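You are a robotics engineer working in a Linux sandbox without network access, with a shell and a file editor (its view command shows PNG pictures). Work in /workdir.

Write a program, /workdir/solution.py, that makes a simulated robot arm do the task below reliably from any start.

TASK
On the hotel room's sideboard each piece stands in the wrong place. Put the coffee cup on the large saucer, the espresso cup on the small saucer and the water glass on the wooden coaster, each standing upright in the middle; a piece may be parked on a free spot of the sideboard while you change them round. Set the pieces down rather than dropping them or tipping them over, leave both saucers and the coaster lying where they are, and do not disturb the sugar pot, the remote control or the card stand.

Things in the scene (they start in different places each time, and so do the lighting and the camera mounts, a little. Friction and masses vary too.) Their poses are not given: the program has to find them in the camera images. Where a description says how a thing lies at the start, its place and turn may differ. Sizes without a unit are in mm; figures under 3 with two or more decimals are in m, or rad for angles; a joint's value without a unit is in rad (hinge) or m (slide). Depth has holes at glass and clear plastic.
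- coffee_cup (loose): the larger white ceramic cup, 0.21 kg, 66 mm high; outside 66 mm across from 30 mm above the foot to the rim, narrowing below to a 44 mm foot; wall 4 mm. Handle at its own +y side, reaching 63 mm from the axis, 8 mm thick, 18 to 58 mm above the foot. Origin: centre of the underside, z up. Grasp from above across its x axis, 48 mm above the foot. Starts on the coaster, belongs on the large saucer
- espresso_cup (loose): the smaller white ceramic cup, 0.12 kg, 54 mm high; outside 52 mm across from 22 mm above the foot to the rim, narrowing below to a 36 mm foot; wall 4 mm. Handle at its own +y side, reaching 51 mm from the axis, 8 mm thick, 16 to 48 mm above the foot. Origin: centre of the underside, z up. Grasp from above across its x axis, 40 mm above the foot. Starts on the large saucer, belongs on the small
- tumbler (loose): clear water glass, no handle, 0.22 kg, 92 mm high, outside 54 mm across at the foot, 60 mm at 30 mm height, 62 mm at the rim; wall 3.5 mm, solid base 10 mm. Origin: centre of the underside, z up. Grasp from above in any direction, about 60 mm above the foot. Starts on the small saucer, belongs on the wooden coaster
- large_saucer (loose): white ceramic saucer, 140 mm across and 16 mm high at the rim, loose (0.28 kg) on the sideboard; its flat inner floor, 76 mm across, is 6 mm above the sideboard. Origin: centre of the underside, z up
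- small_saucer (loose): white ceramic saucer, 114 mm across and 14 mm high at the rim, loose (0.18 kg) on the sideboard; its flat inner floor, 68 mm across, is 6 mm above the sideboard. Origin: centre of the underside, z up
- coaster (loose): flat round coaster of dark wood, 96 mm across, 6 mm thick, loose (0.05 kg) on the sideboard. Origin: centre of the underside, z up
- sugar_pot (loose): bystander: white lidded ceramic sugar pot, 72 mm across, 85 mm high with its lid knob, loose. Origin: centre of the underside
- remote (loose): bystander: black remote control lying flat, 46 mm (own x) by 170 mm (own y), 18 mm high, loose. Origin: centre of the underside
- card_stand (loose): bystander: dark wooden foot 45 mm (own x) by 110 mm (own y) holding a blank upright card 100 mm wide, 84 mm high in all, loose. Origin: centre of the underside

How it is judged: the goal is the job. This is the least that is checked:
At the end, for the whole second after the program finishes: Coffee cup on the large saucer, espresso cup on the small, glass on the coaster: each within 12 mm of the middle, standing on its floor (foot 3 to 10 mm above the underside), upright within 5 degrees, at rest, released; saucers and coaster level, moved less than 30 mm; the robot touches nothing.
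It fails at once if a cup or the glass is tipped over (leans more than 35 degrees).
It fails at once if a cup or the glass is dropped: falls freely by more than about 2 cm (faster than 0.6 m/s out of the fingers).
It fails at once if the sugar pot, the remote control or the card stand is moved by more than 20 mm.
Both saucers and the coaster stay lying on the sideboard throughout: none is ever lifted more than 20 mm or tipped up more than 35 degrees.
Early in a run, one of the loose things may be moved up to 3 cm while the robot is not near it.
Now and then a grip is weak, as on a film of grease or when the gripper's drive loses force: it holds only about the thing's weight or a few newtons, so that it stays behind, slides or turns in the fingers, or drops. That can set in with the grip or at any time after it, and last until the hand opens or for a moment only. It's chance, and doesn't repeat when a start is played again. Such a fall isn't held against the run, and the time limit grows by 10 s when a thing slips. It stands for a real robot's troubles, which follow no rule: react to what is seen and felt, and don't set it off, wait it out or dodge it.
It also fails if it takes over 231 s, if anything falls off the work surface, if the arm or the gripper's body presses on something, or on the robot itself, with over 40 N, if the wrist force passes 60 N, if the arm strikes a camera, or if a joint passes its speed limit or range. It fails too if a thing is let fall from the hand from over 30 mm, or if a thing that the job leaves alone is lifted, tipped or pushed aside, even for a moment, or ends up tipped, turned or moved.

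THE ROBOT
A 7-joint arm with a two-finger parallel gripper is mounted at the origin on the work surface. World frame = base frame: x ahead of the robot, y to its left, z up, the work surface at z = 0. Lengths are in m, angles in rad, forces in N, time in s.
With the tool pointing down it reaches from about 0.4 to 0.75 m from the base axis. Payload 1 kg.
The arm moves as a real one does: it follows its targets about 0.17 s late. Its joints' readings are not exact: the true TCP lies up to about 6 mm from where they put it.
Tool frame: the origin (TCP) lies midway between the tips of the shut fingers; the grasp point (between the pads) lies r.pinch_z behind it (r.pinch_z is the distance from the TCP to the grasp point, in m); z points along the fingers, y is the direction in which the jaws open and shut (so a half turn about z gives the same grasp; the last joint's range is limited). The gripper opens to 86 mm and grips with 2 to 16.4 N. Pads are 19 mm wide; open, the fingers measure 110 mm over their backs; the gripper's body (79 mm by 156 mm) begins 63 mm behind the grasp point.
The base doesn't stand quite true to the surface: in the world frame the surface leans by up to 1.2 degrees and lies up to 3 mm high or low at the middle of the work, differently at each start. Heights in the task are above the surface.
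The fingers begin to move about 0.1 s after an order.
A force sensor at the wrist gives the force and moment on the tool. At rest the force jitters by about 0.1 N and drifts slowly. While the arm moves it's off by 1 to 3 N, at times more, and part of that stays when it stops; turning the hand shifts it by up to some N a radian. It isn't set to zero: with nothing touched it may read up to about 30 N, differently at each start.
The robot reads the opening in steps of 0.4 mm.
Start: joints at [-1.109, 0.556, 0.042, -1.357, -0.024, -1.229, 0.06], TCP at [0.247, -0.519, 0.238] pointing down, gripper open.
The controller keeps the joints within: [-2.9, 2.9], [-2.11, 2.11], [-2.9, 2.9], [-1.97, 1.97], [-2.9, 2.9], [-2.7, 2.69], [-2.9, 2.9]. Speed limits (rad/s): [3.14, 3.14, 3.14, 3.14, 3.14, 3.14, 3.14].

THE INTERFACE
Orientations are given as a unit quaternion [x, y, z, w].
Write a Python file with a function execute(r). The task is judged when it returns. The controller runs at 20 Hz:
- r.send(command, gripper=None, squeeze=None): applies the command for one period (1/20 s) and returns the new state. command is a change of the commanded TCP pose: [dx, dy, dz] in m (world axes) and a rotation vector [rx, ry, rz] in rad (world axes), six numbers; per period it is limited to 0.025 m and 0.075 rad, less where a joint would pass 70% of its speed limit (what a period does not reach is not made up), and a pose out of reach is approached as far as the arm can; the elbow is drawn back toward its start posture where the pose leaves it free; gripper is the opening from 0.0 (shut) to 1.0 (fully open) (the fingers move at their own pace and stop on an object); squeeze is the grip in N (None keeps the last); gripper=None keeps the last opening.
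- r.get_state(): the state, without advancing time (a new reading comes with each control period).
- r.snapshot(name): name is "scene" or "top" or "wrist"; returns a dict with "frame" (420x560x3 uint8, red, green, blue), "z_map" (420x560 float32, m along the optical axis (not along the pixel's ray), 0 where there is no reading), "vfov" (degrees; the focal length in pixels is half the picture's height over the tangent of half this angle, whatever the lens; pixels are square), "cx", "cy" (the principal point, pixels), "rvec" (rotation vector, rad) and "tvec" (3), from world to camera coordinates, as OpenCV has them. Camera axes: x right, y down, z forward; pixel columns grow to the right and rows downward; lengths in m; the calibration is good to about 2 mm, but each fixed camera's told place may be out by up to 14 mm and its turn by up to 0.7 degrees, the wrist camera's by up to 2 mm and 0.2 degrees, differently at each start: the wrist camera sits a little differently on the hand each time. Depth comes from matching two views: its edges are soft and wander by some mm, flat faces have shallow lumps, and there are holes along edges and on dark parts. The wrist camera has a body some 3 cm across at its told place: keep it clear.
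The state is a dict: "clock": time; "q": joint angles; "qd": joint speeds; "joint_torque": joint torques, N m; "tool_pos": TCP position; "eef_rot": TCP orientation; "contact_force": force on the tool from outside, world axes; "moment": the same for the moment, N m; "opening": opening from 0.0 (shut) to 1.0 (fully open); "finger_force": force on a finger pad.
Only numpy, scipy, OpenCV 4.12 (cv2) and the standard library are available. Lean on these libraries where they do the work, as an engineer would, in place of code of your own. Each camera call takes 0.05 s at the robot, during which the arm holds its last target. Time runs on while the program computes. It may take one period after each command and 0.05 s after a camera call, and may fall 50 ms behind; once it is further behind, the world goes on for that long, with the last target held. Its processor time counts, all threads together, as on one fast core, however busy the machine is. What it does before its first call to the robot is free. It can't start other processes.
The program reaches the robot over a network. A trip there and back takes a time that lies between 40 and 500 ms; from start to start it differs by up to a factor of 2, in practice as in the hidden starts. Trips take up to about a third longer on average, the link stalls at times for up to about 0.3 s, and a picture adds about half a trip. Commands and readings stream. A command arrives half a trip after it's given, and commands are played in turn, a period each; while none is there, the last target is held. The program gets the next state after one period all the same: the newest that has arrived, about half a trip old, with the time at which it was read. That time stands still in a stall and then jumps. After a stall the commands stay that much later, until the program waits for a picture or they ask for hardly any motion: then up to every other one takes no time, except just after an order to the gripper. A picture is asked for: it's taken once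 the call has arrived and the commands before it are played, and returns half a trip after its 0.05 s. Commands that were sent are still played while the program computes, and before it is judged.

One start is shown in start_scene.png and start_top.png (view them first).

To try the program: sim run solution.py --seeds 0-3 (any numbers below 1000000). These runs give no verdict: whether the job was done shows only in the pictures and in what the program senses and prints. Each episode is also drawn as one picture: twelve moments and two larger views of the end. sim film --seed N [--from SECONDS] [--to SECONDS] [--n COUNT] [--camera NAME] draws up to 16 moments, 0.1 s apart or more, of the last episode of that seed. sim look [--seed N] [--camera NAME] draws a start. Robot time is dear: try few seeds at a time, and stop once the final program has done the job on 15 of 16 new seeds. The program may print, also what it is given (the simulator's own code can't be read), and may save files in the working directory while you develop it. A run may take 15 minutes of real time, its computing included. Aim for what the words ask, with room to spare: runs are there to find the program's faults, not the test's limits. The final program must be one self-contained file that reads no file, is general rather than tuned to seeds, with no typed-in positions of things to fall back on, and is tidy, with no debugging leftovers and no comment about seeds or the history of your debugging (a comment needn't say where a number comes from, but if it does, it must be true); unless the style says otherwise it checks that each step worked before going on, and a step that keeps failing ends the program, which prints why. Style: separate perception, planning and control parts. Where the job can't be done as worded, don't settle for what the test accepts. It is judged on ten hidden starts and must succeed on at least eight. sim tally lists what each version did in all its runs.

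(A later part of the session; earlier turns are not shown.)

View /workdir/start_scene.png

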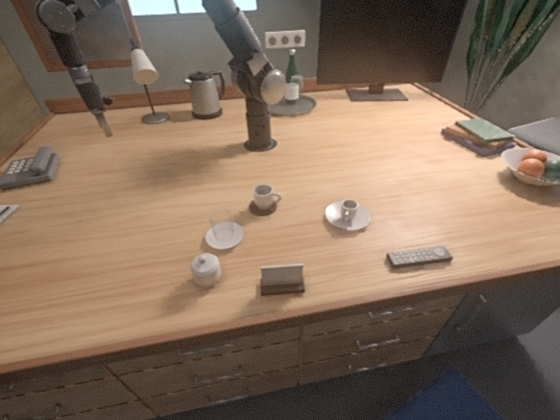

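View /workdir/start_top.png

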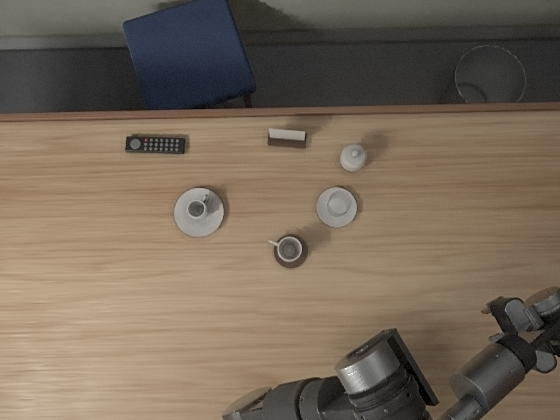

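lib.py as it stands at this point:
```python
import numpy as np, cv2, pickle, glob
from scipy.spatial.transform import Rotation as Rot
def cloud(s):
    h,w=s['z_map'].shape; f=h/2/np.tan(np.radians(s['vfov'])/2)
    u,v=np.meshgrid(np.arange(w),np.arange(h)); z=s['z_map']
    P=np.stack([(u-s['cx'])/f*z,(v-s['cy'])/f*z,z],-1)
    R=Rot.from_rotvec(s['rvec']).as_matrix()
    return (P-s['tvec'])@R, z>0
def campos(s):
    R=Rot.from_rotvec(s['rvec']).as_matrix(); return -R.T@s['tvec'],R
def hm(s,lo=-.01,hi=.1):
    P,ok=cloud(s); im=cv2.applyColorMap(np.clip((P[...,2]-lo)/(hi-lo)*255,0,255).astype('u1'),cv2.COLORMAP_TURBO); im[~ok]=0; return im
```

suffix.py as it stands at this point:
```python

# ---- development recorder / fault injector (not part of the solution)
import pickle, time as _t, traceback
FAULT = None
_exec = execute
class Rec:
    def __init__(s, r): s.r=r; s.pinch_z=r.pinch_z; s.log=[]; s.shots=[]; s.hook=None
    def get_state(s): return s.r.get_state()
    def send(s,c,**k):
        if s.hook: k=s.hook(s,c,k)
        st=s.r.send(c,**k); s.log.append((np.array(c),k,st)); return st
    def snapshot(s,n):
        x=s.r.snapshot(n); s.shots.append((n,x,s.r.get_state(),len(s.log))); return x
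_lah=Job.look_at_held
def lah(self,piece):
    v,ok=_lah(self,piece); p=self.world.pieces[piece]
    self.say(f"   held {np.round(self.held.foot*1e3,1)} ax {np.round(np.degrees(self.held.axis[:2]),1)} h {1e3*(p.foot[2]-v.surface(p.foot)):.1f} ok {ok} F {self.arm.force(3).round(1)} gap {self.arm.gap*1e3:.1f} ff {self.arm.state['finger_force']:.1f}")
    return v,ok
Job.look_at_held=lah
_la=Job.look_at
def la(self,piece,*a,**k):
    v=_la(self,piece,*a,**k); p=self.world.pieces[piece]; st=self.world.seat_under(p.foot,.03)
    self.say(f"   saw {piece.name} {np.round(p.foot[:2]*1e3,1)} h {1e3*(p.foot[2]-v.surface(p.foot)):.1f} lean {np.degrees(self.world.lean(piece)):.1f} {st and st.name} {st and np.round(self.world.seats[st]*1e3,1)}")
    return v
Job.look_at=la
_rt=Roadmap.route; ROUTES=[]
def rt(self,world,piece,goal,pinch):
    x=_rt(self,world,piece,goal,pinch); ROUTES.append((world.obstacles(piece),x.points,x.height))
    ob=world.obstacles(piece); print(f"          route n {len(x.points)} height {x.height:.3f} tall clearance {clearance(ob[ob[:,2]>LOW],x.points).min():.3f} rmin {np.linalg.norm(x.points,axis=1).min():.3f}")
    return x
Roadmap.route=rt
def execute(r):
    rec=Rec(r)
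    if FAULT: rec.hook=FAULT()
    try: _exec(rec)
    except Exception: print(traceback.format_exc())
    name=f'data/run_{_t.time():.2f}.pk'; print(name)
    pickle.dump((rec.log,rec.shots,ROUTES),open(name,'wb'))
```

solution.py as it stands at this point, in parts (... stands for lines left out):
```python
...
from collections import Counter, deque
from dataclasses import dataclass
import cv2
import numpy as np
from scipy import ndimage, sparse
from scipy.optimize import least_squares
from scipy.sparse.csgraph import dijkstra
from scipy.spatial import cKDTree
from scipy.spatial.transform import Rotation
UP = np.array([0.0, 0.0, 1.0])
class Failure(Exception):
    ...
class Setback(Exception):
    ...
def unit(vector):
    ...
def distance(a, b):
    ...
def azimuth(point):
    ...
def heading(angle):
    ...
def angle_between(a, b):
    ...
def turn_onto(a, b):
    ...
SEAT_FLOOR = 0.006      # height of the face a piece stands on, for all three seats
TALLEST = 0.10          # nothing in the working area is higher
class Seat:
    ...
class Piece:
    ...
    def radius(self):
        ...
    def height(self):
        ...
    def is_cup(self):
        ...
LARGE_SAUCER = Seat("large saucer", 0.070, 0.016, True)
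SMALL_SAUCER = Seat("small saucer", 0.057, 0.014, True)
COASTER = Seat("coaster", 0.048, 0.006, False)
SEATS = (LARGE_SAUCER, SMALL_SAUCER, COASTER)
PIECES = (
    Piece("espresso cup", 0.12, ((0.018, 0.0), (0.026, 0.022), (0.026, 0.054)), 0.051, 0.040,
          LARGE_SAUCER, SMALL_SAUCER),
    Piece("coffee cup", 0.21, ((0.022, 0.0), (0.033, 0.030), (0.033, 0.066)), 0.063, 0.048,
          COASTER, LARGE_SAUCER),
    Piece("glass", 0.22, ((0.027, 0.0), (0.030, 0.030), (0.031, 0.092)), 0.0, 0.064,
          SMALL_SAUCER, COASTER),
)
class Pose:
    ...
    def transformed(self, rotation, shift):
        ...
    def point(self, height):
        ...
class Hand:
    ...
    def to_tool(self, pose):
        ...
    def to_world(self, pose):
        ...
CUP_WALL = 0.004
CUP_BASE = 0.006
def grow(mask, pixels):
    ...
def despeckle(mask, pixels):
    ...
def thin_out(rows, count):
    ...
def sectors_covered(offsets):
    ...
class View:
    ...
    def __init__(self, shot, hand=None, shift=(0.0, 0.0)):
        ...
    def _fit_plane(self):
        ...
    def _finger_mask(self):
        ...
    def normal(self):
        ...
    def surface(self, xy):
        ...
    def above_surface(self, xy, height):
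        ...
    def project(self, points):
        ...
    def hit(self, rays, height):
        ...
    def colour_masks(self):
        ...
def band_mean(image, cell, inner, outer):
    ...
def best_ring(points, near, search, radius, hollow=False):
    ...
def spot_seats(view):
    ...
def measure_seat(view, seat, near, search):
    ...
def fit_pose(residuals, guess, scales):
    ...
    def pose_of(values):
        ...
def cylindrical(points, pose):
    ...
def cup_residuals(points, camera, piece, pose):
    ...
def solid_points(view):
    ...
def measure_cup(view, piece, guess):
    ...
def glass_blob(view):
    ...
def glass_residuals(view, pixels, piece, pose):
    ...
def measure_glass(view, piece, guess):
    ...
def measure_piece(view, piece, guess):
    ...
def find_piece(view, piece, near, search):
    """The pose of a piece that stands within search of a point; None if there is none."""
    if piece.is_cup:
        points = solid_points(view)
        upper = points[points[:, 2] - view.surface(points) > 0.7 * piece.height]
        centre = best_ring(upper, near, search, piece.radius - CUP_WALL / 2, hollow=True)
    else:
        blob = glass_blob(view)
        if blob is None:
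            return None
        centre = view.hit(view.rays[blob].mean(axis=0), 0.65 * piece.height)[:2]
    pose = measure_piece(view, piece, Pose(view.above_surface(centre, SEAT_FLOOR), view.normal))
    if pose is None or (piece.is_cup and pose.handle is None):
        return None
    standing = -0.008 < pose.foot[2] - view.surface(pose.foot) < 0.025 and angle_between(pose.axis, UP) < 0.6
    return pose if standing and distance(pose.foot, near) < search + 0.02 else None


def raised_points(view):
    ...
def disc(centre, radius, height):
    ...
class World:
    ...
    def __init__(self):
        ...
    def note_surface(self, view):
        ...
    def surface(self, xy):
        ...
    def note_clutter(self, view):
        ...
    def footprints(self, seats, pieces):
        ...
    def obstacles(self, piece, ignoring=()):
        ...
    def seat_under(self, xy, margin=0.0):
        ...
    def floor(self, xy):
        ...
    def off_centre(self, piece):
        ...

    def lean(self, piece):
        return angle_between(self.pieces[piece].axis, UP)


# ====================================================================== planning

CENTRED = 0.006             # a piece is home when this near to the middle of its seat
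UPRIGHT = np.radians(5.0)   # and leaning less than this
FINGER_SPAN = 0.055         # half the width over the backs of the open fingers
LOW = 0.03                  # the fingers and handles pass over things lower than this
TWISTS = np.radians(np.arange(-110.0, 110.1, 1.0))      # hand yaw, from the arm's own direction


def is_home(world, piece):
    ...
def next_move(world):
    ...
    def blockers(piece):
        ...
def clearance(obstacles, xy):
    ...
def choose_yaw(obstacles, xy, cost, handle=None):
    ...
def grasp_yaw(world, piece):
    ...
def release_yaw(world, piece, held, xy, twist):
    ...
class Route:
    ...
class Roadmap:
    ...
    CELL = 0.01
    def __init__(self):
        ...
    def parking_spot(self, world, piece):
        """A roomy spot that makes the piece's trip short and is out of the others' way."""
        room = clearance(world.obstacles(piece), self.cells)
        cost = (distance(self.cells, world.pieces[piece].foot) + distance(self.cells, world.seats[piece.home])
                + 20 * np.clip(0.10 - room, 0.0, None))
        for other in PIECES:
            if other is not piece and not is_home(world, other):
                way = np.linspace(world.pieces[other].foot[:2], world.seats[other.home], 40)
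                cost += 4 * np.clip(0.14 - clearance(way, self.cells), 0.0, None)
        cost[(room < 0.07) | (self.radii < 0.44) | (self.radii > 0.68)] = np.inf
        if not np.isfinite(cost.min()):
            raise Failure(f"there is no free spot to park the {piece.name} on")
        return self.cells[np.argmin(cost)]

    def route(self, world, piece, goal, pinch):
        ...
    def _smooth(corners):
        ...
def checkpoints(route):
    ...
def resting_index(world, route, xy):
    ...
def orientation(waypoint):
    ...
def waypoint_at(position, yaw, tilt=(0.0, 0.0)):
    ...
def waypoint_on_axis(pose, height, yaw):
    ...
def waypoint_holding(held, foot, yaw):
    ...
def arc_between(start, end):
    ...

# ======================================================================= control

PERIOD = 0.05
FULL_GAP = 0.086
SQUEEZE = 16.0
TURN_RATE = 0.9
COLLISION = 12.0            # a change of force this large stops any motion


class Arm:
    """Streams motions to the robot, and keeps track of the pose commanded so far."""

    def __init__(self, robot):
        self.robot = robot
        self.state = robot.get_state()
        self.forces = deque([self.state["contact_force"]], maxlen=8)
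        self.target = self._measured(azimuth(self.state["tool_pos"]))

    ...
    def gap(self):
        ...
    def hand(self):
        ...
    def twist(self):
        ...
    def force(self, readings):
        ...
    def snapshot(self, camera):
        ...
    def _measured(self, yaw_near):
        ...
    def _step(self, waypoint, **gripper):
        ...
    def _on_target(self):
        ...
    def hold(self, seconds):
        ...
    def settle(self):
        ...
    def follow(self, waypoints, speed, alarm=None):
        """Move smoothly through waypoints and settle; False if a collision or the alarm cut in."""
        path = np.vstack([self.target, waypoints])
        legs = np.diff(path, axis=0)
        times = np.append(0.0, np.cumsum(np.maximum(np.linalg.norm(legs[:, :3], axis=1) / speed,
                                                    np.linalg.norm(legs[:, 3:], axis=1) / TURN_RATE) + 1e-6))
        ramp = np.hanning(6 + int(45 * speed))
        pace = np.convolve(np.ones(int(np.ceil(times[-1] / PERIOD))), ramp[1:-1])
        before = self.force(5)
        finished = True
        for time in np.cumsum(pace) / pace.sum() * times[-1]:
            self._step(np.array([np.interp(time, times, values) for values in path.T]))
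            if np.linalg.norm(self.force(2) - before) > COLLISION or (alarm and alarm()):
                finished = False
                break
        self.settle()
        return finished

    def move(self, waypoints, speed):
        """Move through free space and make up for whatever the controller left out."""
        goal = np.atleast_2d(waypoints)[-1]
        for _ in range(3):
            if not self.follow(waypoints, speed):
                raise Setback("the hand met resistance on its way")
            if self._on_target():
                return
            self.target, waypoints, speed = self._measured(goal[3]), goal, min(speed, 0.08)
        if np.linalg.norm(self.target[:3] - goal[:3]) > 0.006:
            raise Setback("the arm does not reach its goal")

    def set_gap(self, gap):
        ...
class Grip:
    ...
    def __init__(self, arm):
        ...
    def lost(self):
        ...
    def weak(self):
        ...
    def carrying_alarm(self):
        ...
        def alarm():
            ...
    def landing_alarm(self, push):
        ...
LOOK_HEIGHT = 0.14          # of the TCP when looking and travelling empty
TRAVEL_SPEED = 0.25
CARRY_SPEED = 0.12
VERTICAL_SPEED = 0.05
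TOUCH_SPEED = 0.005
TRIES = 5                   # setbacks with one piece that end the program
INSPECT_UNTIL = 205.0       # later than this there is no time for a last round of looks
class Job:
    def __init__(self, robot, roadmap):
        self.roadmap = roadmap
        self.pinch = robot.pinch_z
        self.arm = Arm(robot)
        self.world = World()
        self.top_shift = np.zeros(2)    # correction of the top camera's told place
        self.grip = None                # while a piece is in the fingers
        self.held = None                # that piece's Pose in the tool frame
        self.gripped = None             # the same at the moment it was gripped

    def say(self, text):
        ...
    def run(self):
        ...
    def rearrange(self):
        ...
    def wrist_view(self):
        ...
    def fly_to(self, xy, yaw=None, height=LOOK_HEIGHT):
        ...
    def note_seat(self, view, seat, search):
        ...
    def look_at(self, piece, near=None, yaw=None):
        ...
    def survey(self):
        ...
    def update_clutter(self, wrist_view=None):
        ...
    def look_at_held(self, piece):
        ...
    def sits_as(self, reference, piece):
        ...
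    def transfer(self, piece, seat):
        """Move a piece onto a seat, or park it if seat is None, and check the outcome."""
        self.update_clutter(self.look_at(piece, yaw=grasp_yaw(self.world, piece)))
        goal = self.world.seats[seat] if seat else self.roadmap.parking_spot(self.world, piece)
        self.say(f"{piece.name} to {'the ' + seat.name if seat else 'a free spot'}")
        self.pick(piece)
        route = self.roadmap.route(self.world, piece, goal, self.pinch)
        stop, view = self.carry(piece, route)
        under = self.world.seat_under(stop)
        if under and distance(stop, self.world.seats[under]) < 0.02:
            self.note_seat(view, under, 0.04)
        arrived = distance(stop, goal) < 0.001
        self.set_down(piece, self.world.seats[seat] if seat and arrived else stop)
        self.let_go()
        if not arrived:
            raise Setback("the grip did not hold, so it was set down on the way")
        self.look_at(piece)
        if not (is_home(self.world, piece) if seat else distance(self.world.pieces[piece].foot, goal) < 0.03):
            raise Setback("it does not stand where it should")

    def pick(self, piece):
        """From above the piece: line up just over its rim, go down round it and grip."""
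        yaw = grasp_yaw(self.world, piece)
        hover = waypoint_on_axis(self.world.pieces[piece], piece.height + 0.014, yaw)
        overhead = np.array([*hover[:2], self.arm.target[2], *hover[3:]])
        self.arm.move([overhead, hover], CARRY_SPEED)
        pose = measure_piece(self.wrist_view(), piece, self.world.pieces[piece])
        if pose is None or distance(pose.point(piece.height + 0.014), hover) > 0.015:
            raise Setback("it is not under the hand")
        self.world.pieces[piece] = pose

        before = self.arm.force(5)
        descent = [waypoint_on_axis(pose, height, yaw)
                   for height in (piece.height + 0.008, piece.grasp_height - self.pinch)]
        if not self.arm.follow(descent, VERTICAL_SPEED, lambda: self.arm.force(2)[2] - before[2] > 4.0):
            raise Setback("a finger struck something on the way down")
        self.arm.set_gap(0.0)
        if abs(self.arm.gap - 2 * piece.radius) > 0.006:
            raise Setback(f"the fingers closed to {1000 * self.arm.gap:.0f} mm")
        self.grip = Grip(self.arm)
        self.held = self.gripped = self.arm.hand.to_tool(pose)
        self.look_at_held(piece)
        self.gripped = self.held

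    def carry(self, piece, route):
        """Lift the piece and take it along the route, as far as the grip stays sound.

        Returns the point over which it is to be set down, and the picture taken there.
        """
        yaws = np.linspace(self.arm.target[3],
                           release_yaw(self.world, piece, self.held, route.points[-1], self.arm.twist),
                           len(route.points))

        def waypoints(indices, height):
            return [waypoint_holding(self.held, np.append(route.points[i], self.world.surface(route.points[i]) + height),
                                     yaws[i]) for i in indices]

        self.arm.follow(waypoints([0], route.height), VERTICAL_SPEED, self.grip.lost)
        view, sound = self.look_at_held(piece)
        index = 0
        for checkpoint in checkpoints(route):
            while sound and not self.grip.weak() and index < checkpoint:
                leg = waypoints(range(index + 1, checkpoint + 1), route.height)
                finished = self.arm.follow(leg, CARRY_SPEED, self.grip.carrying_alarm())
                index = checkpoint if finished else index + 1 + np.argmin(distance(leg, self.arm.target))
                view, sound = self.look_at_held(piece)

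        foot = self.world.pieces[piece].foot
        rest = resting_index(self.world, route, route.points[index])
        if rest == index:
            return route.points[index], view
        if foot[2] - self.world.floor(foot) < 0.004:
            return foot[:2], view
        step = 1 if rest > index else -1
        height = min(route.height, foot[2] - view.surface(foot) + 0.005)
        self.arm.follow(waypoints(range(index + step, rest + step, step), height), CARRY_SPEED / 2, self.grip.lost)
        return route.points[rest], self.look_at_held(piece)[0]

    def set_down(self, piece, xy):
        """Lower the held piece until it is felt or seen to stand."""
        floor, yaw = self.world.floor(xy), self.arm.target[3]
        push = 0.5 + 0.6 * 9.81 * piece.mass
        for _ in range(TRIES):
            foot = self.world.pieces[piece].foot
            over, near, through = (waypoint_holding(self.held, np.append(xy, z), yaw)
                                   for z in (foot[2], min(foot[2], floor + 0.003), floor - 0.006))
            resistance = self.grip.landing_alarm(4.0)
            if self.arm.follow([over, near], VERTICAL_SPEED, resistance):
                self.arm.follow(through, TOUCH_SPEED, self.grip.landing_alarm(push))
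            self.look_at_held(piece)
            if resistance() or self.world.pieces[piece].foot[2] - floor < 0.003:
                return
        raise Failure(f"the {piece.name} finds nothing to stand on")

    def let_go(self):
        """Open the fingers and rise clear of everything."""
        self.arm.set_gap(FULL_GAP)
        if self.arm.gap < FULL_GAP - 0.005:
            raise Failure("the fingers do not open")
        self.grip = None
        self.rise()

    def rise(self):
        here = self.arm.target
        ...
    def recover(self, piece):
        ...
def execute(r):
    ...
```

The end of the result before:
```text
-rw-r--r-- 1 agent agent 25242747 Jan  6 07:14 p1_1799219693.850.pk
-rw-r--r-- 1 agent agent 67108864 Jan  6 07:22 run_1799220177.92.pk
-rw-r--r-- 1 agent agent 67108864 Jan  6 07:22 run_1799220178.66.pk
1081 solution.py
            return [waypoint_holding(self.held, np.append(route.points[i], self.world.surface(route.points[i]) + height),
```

```bash
cd /workdir; python3 - <<'E'
s=open('solution.py').read()
def rep(a,b):
    global s
    assert s.count(a)==1,a
    s=s.replace(a,b)
a=s.index("    def set_down(self"); b=s.index("    def let_go(self")
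s=s[:a]+'''    def set_down(self, piece, xy):
        """Lower the held piece, the last part in small steps, until it is felt to stand."""
        floor, yaw = self.world.floor(xy) + self.foot_error, self.arm.target[3]
        touching = self.grip.landing_alarm(0.4 + 0.5 * 9.81 * piece.mass)
        pressing = self.grip.landing_alarm(4.0)
        for overtravel in (0.0005, 0.002, 0.0035, 0.005):
            level = self.world.pieces[piece].foot[2]
            over, near, down = (waypoint_holding(self.held, np.append(xy, z), yaw)
                                for z in (level, min(level, floor + 0.003), floor - overtravel))
            if level < floor + 0.003 or self.arm.follow([over, near], VERTICAL_SPEED, pressing):
                self.arm.follow(down, TOUCH_SPEED, pressing)
                self.arm.hold(0.4)
            self.look_at_held(piece)
            self.arm.hold(0.15)
            gap = self.world.pieces[piece].foot[2] - floor
            if pressing() or (touching() and gap < 0.004):
                return
        if gap > 0.002:     # a grip too weak to press with leaves only the picture to go by
            raise Failure(f"the {piece.name} finds nothing to stand on")

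'''+s[b:]
rep("""        self.gripped = self.held

""","""        self.gripped = self.held
        foot = self.world.pieces[piece].foot
        error = foot[2] - self.world.floor(foot)
        self.foot_error = error if abs(error) < 0.005 and self.world.lean(piece) < UPRIGHT else 0.0

""")
rep("""        self.gripped = None             # the same at the moment it was gripped
""","""        self.gripped = None             # the same at the moment it was gripped
        self.foot_error = 0.0           # how much too high its foot was seen while it still stood
""")
rep("""        self.set_down(piece, self.world.seats[seat] if seat and arrived else stop)
""","""        if self.is_aloft(piece):
            self.set_down(piece, self.world.seats[seat] if seat and arrived else stop)
""")
rep("""        foot = self.world.pieces[piece].foot
        rest = resting_index(self.world, route, route.points[index])
        if rest == index:
            return route.points[index], view
        if foot[2] - self.world.floor(foot) < 0.004:
            return foot[:2], view
        step = 1 if rest > index else -1
        height = min(route.height, foot[2] - view.surface(foot) + 0.005)
        self.arm.follow(waypoints(range(index + step, rest + step, step), height), CARRY_SPEED / 2, self.grip.lost)
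        return route.points[rest], self.look_at_held(piece)[0]
""","""        rest = resting_index(self.world, route, route.points[index])
        if rest == index or not self.is_aloft(piece):
            return route.points[index], view
        foot = self.world.pieces[piece].foot
        step = 1 if rest > index else -1
        detour = waypoints(range(index, rest + step, step), foot[2] - view.surface(foot) + 0.005)
        self.arm.follow(detour, CARRY_SPEED / 2, self.grip.lost)
        return route.points[rest], self.look_at_held(piece)[0]

    def is_aloft(self, piece):
        foot = self.world.pieces[piece].foot
        return foot[2] - self.foot_error - self.world.floor(foot) > 0.002
""")
rep("""            return [waypoint_holding(self.held, np.append(route.points[i], self.world.surface(route.points[i]) + height),
                                     yaws[i]) for i in indices]
""","""            places = ((route.points[i], yaws[i]) for i in indices)
            return [waypoint_holding(self.held, np.append(xy, self.world.surface(xy) + height), yaw)
                    for xy, yaw in places]
""")
rep("CENTRED = 0.006 ","CENTRED = 0.007 ")
rep("standing = -0.008 <","standing = -0.012 <")
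rep("cost[(room < 0.07)","cost[(room < 0.09)")
rep("20 * np.clip(0.10 - room","20 * np.clip(0.11 - room")
rep("# a change of force this large stops any motion","# a rise in force this large stops any motion")
rep("""        self.target = self._measured(azimuth(self.state["tool_pos"]))
""","""        self.tare = self.force(1)       # the reading with nothing touched
        self.target = self._measured(azimuth(self.state["tool_pos"]))
""")
rep("""        before = self.force(5)
        finished = True
""","""        limit = np.linalg.norm(self.force(5) - self.tare) + COLLISION
        finished = True
""")
rep("if np.linalg.norm(self.force(2) - before) > COLLISION or","if np.linalg.norm(self.force(2) - self.tare) > limit or")
rep("""            if self._on_target():
                return
            self.target, waypoints""","""            if self._on_target():
                self.tare = self.force(5)
                return
            self.target, waypoints""")
open('solution.py','w').write(s)
s=open('suffix.py').read()
s=s.replace("pickle.dump((rec.log,rec.shots,ROUTES),open(name,'wb'))","""pickle.dump((rec.log,ROUTES),open(name,'wb'))
    for i in range(0,len(rec.shots),35): pickle.dump(rec.shots[i:i+35],open(name+f'.{i//35}','wb'))""")
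open('suffix.py','w').write(s)
E
cat > off2.py <<'E'
import glob,pickle,time,numpy as np
from solution import *
np.set_printoptions(precision=1,suppress=True,linewidth=170)
log,shots=pickle.load(open(sorted(glob.glob('data/p1_*'))[1],'rb'))
tag,s,st,i=[x for x in shots if x[0]=='lifted'][0]
hand=Hand(st['tool_pos'],Rotation.from_quat(st['eef_rot']),st['opening']*.086); v=View(s,hand); p=PIECES[1]
q=measure_piece(v,p,hand.to_world(Pose(np.array([0,0,.036]),-UP,np.array([1.,0,0]))))
for dz in (0,.01,.02,.03):
    row=[]
    for t in (-35,-20,-10,0,10,20,35):
        ax=np.array([np.sin(np.radians(t)),0,-np.cos(np.radians(t))])
        g=hand.to_world(Pose(np.array([0,0,-.0115])-ax*(.048-dz),ax,np.array([1.,0,0]))); r=measure_piece(v,p,g)
        row.append(None if r is None else round(1e3*float(np.linalg.norm(r.foot-q.foot)),1))
    print(dz,row)
E
python3 off2.py
```

```text
0 [0.2, 0.1, 0.1, 0.0, 0.2, 0.1, 0.3]
0.01 [0.2, 0.1, 0.1, 0.0, 0.2, 0.1, 0.3]
0.02 [0.2, 0.1, 0.1, 0.0, 0.2, 0.1, 0.3]
0.03 [0.2, 0.1, 0.1, 0.0, 0.2, 0.1, 0.3]
```

```bash
cd /workdir; cat > faults.py <<'E'

JOB=[]; _init=Job.__init__
def init(self,*a): _init(self,*a); JOB.append(self)
Job.__init__=init
_carry=Job.carry; CUR={'n':-1}
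def carry(self,piece,route):
    CUR.update(n=CUR['n']+1,piece=piece,route=route,left=None,z0=self.arm.target[2]); return _carry(self,piece,route)
Job.carry=carry
def FAULT():
    def hook(rec,c,k):
        job=JOB[0]; f=PLAN.get(CUR['n'])
        if not f or not job.grip or k: 
            if k and CUR.get('left'): CUR['left']=0
            return k
        where,how,dur=f; t=job.arm.target; pts=CUR['route'].points
        if CUR['left'] is None:
            d=distance(t,pts[-1])
            if where=='lift' or (where=='mid' and d<.6*distance(pts[0],pts[-1])) or (where=='rim' and d<.07) or (where=='down' and d<.01 and c[2]<-.001):
                CUR['left']=dur; job.say(f'   >>> FAULT {f}')
                return dict(squeeze=2.) if how=='weak' else dict(gripper=(job.grip.gap+.002)/.086)
        elif CUR['left']>0:
            CUR['left']-=1
            if CUR['left']==0: return dict(gripper=0.,squeeze=SQUEEZE)
        return k
    return hook
E
(cat solution.py suffix.py faults.py; echo "PLAN={0:('mid','open',6),1:('lift','open',25),3:('mid','weak',200)}") > devA.py
(cat solution.py suffix.py faults.py; echo "PLAN={1:('rim','open',6),3:('mid','open',2)}") > devB.py
sim run devA.py --seeds 2 > A.txt & sim run devB.py --seeds 3 > B.txt; wait; cat A.txt B.txt
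```

```text
seed 2: ran (36.88 s, 0.68 s of it while the program computed)
  peaks (forces smoothed over 0.04 s; joint_speed as a share of its limit): {'wrist_N': 15.09, 'joint_speed': 0.14}
  printed:
    [  4.8 s]    saw glass [ 448.  -367.7] h 3.5 lean 0.5 small saucer [ 446.1 -367.3]
    [ 10.7 s]    saw espresso cup [496.7  72. ] h 5.6 lean 1.3 large saucer [495.7  72.5]
    [ 14.8 s]    saw coffee cup [463.1 303.2] h 5.9 lean 1.2 coaster [462.7 301.8]
    [ 17.6 s]    saw espresso cup [496.5  71.4] h 5.7 lean 0.8 large saucer [495.5  71.8]
    [ 18.1 s] espresso cup to a free spot
    [ 22.6 s]    held [ 0.3 -1.2 28.4] ax [-0.9  0.7] h 6.1 ok True F [ -0.3  -4.2 -16.9] gap 50.9 ff 16.0
              route n 42 height 0.034 tall clearance 0.199 rmin 0.501
    [ 24.3 s]    held [ 0.2 -1.1 28.4] ax [-0.9  0.5] h 33.9 ok True F [ -0.6  -4.3 -18.3] gap 50.9 ff 16.0
    [ 25.2 s]    >>> FAULT ('mid', 'open', 6)
    [ 27.2 s] espresso cup: it has slipped out of the fingers
    [ 35.4 s] stopped, the job is not done: the espresso cup is not to be found standing upright
    data/run_1799220289.89.pk
seed 2 drawn, picture: /workdir/pics/film_11_2.png
1 run
seed 3: ran (60.78 s, 1.07 s of it while the program computed)
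  peaks (forces smoothed over 0.04 s; joint_speed as a share of its limit): {'wrist_N': 6.47, 'joint_speed': 0.22}
  printed:
    [  5.5 s]    saw espresso cup [ 450.3 -298.2] h 5.7 lean 1.8 large saucer [ 448.5 -297.2]
    [  8.8 s]    saw coffee cup [ 585.8 -128.2] h 5.9 lean 1.7 coaster [ 582.  -130.3]
    [ 13.1 s]    saw glass [616.4 180.6] h 4.4 lean 1.3 small saucer [613.8 180.9]
    [ 17.1 s]    saw espresso cup [ 450.  -297.5] h 5.9 lean 1.8 large saucer [ 448.  -296.6]
    [ 17.5 s] espresso cup to a free spot
    [ 22.0 s]    held [ 0.3 -1.4 28.5] ax [-1.1  0.7] h 6.0 ok True F [ 5.5 -0.2  0.6] gap 50.9 ff 16.0
              route n 56 height 0.034 tall clearance 0.103 rmin 0.434
    [ 23.7 s]    held [ 0.4 -1.  28.5] ax [-1.3 -0.1] h 33.9 ok True F [ 5.8  0.1 -1. ] gap 50.9 ff 16.0
    [ 26.3 s]    held [ 0.5 -1.1 28.5] ax [-1.3  0.4] h 33.8 ok True F [ 5.5 -0.2 -0.6] gap 50.9 ff 16.0
    [ 28.6 s]    held [ 0.3 -1.1 28.3] ax [-1.4  0.5] h 33.8 ok True F [ 5.4 -0.1 -1.1] gap 50.9 ff 16.0
    [ 31.7 s]    held [ 0.2 -1.  28.3] ax [-1.   0.1] h 0.2 ok True F [4.  1.  6.7] gap 50.9 ff 16.0
    [ 35.8 s]    saw espresso cup [451.  -39.5] h -0.4 lean 1.5 None None
    [ 38.9 s]    saw coffee cup [ 585.2 -127.8] h 6.0 lean 1.7 coaster [ 581.6 -130.6]
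    [ 39.3 s] coffee cup to the large saucer
    [ 43.7 s]    held [ 0.6 -0.8 36.6] ax [-1.4 -0.2] h 6.2 ok True F [5.4 0.1 0.8] gap 64.6 ff 16.0
              route n 60 height 0.036 tall clearance 0.134 rmin 0.537
    [ 45.4 s]    held [ 0.6 -1.2 36.8] ax [-1.5  0.3] h 35.2 ok True F [ 5.2 -0.1 -2. ] gap 64.6 ff 16.0
    [ 48.0 s]    held [ 1.4 -1.7 36.9] ax [-1.7 -0.2] h 35.9 ok True F [ 5.5 -0.2 -2.3] gap 64.6 ff 16.0
    [ 48.6 s]    >>> FAULT ('rim', 'open', 6)
    [ 49.9 s] coffee cup: it has slipped out of the fingers
    [ 59.3 s] stopped, the job is not done: the coffee cup is not to be found standing upright
    data/run_1799220300.11.pk
seed 3 drawn, picture: /workdir/pics/film_12_3.png
1 run
```

```bash
cd /workdir; cat > show.py <<'E'
import sys
from lib import *
name,t0,t1=sys.argv[1],float(sys.argv[2]),float(sys.argv[3])
sh=[x for f in sorted(glob.glob(name+'.*')) for x in pickle.load(open(f,'rb')) if x[0]=='wrist' and t0<x[2]['clock']<t1][:6]
ims=[]
for n,s,st,i in sh:
    im=np.hstack([s['frame'][...,::-1],hm(s)]).copy(); cv2.putText(im,'%.1f'%st['clock'],(5,25),0,.8,(0,255,255),2); ims.append(cv2.resize(im,None,fx=.7,fy=.7))
if len(ims)%2: ims.append(ims[0]*0)
cv2.imwrite(sys.argv[4],np.vstack([np.hstack(ims[i:i+2]) for i in range(0,len(ims),2)]))
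E
python3 show.py data/run_1799220289.89.pk 26 40 a.png; python3 show.py data/run_1799220300.11.pk 49 60 b.png; sim film --seed 2 --from 25.2 --to 27.5 --n 16;  sim film --seed 3 --from 48.7 --to 50.5 --n 16 --camera wrist
```

View /workdir/a.png

View /workdir/b.png

```text
picture: /workdir/pics/part_0_2.png
picture: /workdir/pics/part_1_3.png
```

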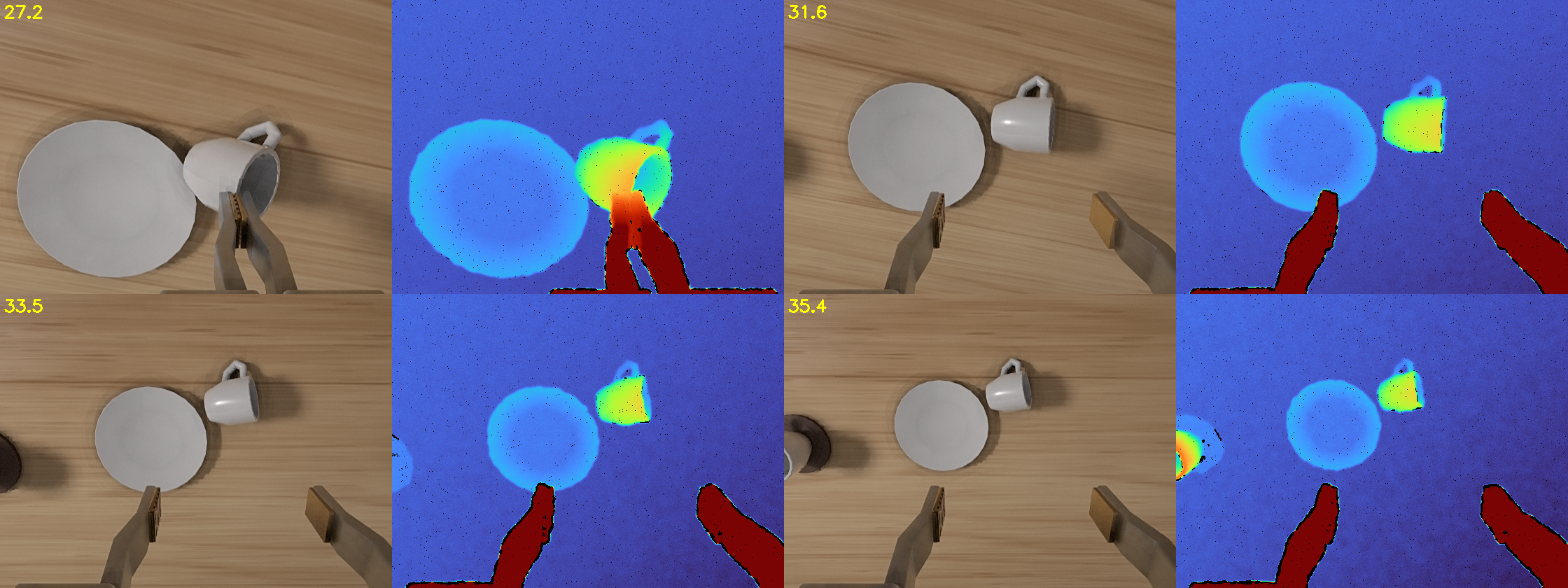

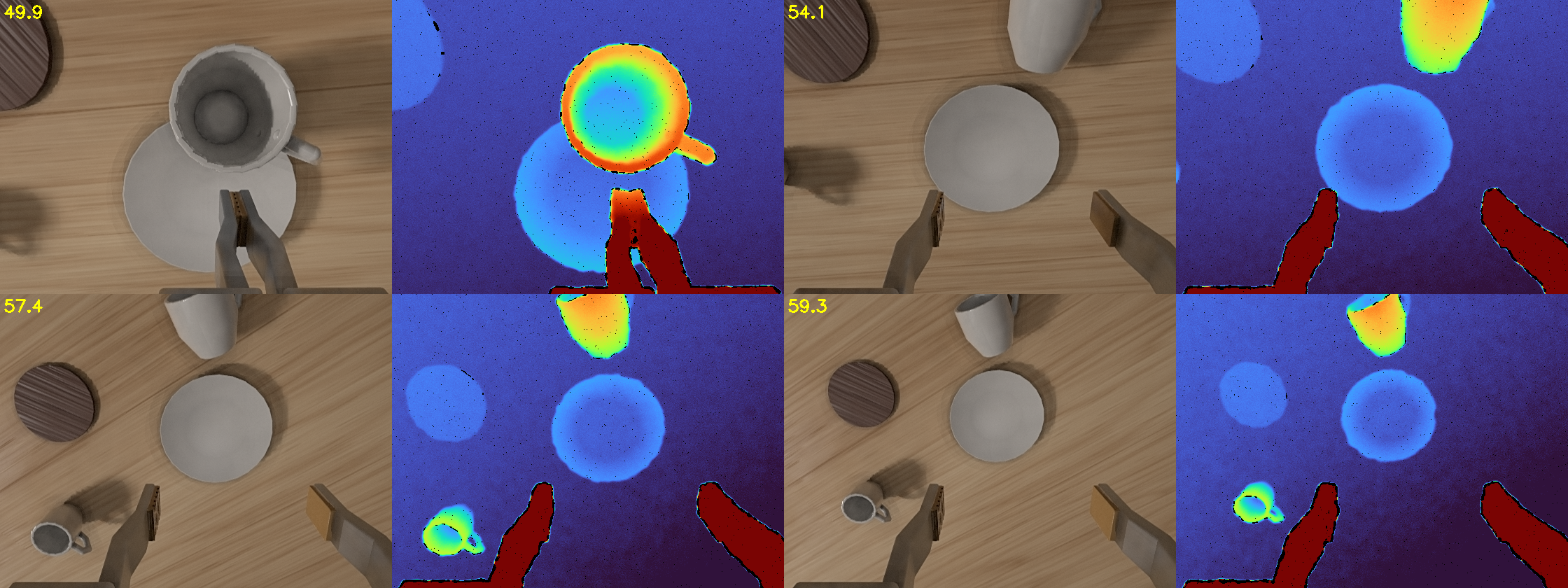

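View /workdir/pics/part_1_3.png

```bash
cd /workdir; sim film --seed 2 --from 25.3 --to 26.8 --n 16 --camera wrist; cp pics/part_2_2.png a.png; python3 - <<'E'
from lib import *
np.set_printoptions(suppress=True,linewidth=160)
log,_=pickle.load(open('data/run_1799220289.89.pk','rb'))
for c,k,s in log:
    if 25.1<s['clock']<26.6: print(round(s['clock'],2),(c[:3]*1e3).round(1),k,(s['tool_pos']*1e3).round(1),s['contact_force'].round(1),round(s['opening']*86,1),round(s['finger_force'],1))
E
```

View /workdir/a.png

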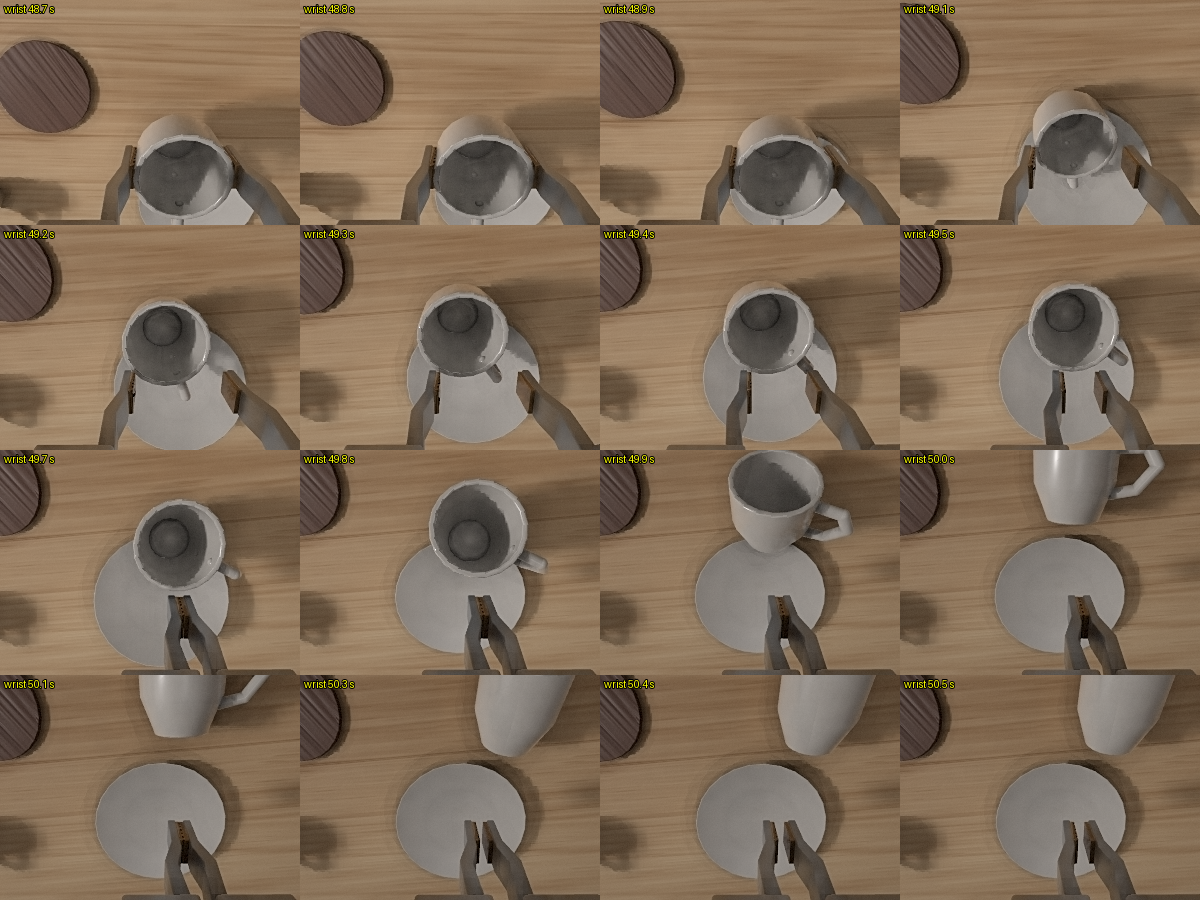

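```text
picture: /workdir/pics/part_2_2.png
25.11 [ 2.5 -4.9 -0. ] {} [510.1  49.   65.2] [ -1.   -4.3 -19.3] 50.9 16.0
25.16 [ 2.3 -4.6 -0. ] {} [512.5  43.8  64.5] [ -0.5  -3.4 -18.9] 50.9 16.0
25.2 [ 2.  -3.9 -0. ] {} [514.6  39.5  64.1] [  0.   -3.5 -19.3] 50.9 16.0
25.25 [ 1.5 -3.  -0. ] {} [517.2  34.4  63.8] [ -0.2  -4.4 -19.4] 50.9 16.0
25.3 [ 1. -2. -0.] {'gripper': 0.6150140557117301} [519.6  29.3  63.5] [ -0.6  -3.9 -19.3] 50.9 16.0
25.35 [ 0.6 -1.1 -0. ] {} [521.8  24.6  63.2] [ -1.6  -4.8 -19.1] 50.9 16.0
25.41 [ 0.2 -0.4 -0. ] {} [524.5  19.4  63. ] [ -1.   -3.4 -18.7] 50.9 16.0
25.45 [ 0.  -0.1 -0. ] {} [526.4  15.5  62.9] [ -0.9  -4.4 -19.6] 50.9 16.0
25.51 [0. 0. 0.] {} [529.   10.2  62.8] [ -0.9  -4.4 -17.9] 50.9 16.0
25.55 [0. 0. 0.] {} [530.6   6.7  62.7] [ -0.5  -4.4 -18.4] 50.9 16.0
25.61 [0. 0. 0.] {'gripper': 0.0, 'squeeze': 16.0} [532.4   2.8  62.7] [ -0.8  -4.2 -17.3] 52.0 0.0
25.66 [0. 0. 0.] {} [534.    0.2  63. ] [  0.3  -5.4 -17.3] 52.7 0.3
25.7 [0. 0. 0.] {} [534.6  -1.2  63. ] [ -0.5  -4.5 -16.9] 52.7 0.1
25.76 [0. 0. 0.] {} [535.   -2.4  63.1] [  0.   -4.4 -17.3] 52.7 0.0
25.8 [0. 0. 0.] {} [535.   -2.8  63. ] [ -0.5  -4.4 -17.2] 52.7 0.0
25.85 [0. 0. 0.] {} [535.   -2.9  63. ] [ -0.5  -4.1 -17.3] 53.1 0.0
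25.9 [0. 0. 0.] {} [535.2  -3.4  63. ] [ -0.2  -5.6 -17. ] 51.6 0.8
25.96 [0. 0. 0.] {} [535.7  -4.1  63.6] [  0.2  -4.4 -16.5] 44.4 0.3
26.0 [0. 0. 0.] {} [535.5  -4.7  63.5] [ -0.4  -5.4 -13.8] 37.5 1.8
26.06 [0. 0. 0.] {} [536.8  -5.7  64.3] [  0.   -5.6 -12.8] 27.1 2.0
26.11 [0. 0. 0.] {} [537.6  -6.2  64.8] [ 0.1 -7.3 -9.1] 18.0 3.6
26.16 [0. 0. 0.] {} [538.6  -6.2  65.3] [ 0.1 -6.7 -7.4] 9.0 4.3
26.2 [0. 0. 0.] {} [538.9  -6.   65.6] [-0.5 -6.4 -4.8] 3.6 5.2
26.26 [0. 0. 0.] {} [539.3  -5.8  65.8] [-0.4 -6.4 -4.4] 1.4 15.9
26.31 [0. 0. 0.] {} [539.3  -5.8  65.8] [-0.5 -6.5 -4.2] 1.1 16.1
26.35 [0. 0. 0.] {} [539.3  -6.   65.7] [-0.5 -6.4 -4.3] 1.1 16.0
26.4 [0. 0. 0.] {} [539.3  -6.   65.7] [-0.6 -6.3 -4.2] 1.1 16.1
26.46 [0. 0. 0.] {} [539.4  -6.   65.7] [-0.6 -6.4 -4.1] 1.1 16.1
26.5 [0. 0. 0.] {} [539.5  -5.9  65.7] [-0.6 -6.3 -4. ] 1.1 16.2
26.56 [0. 0. 0.] {} [539.5  -6.   65.7] [-0.6 -6.5 -3.7] 1.1 16.2
```

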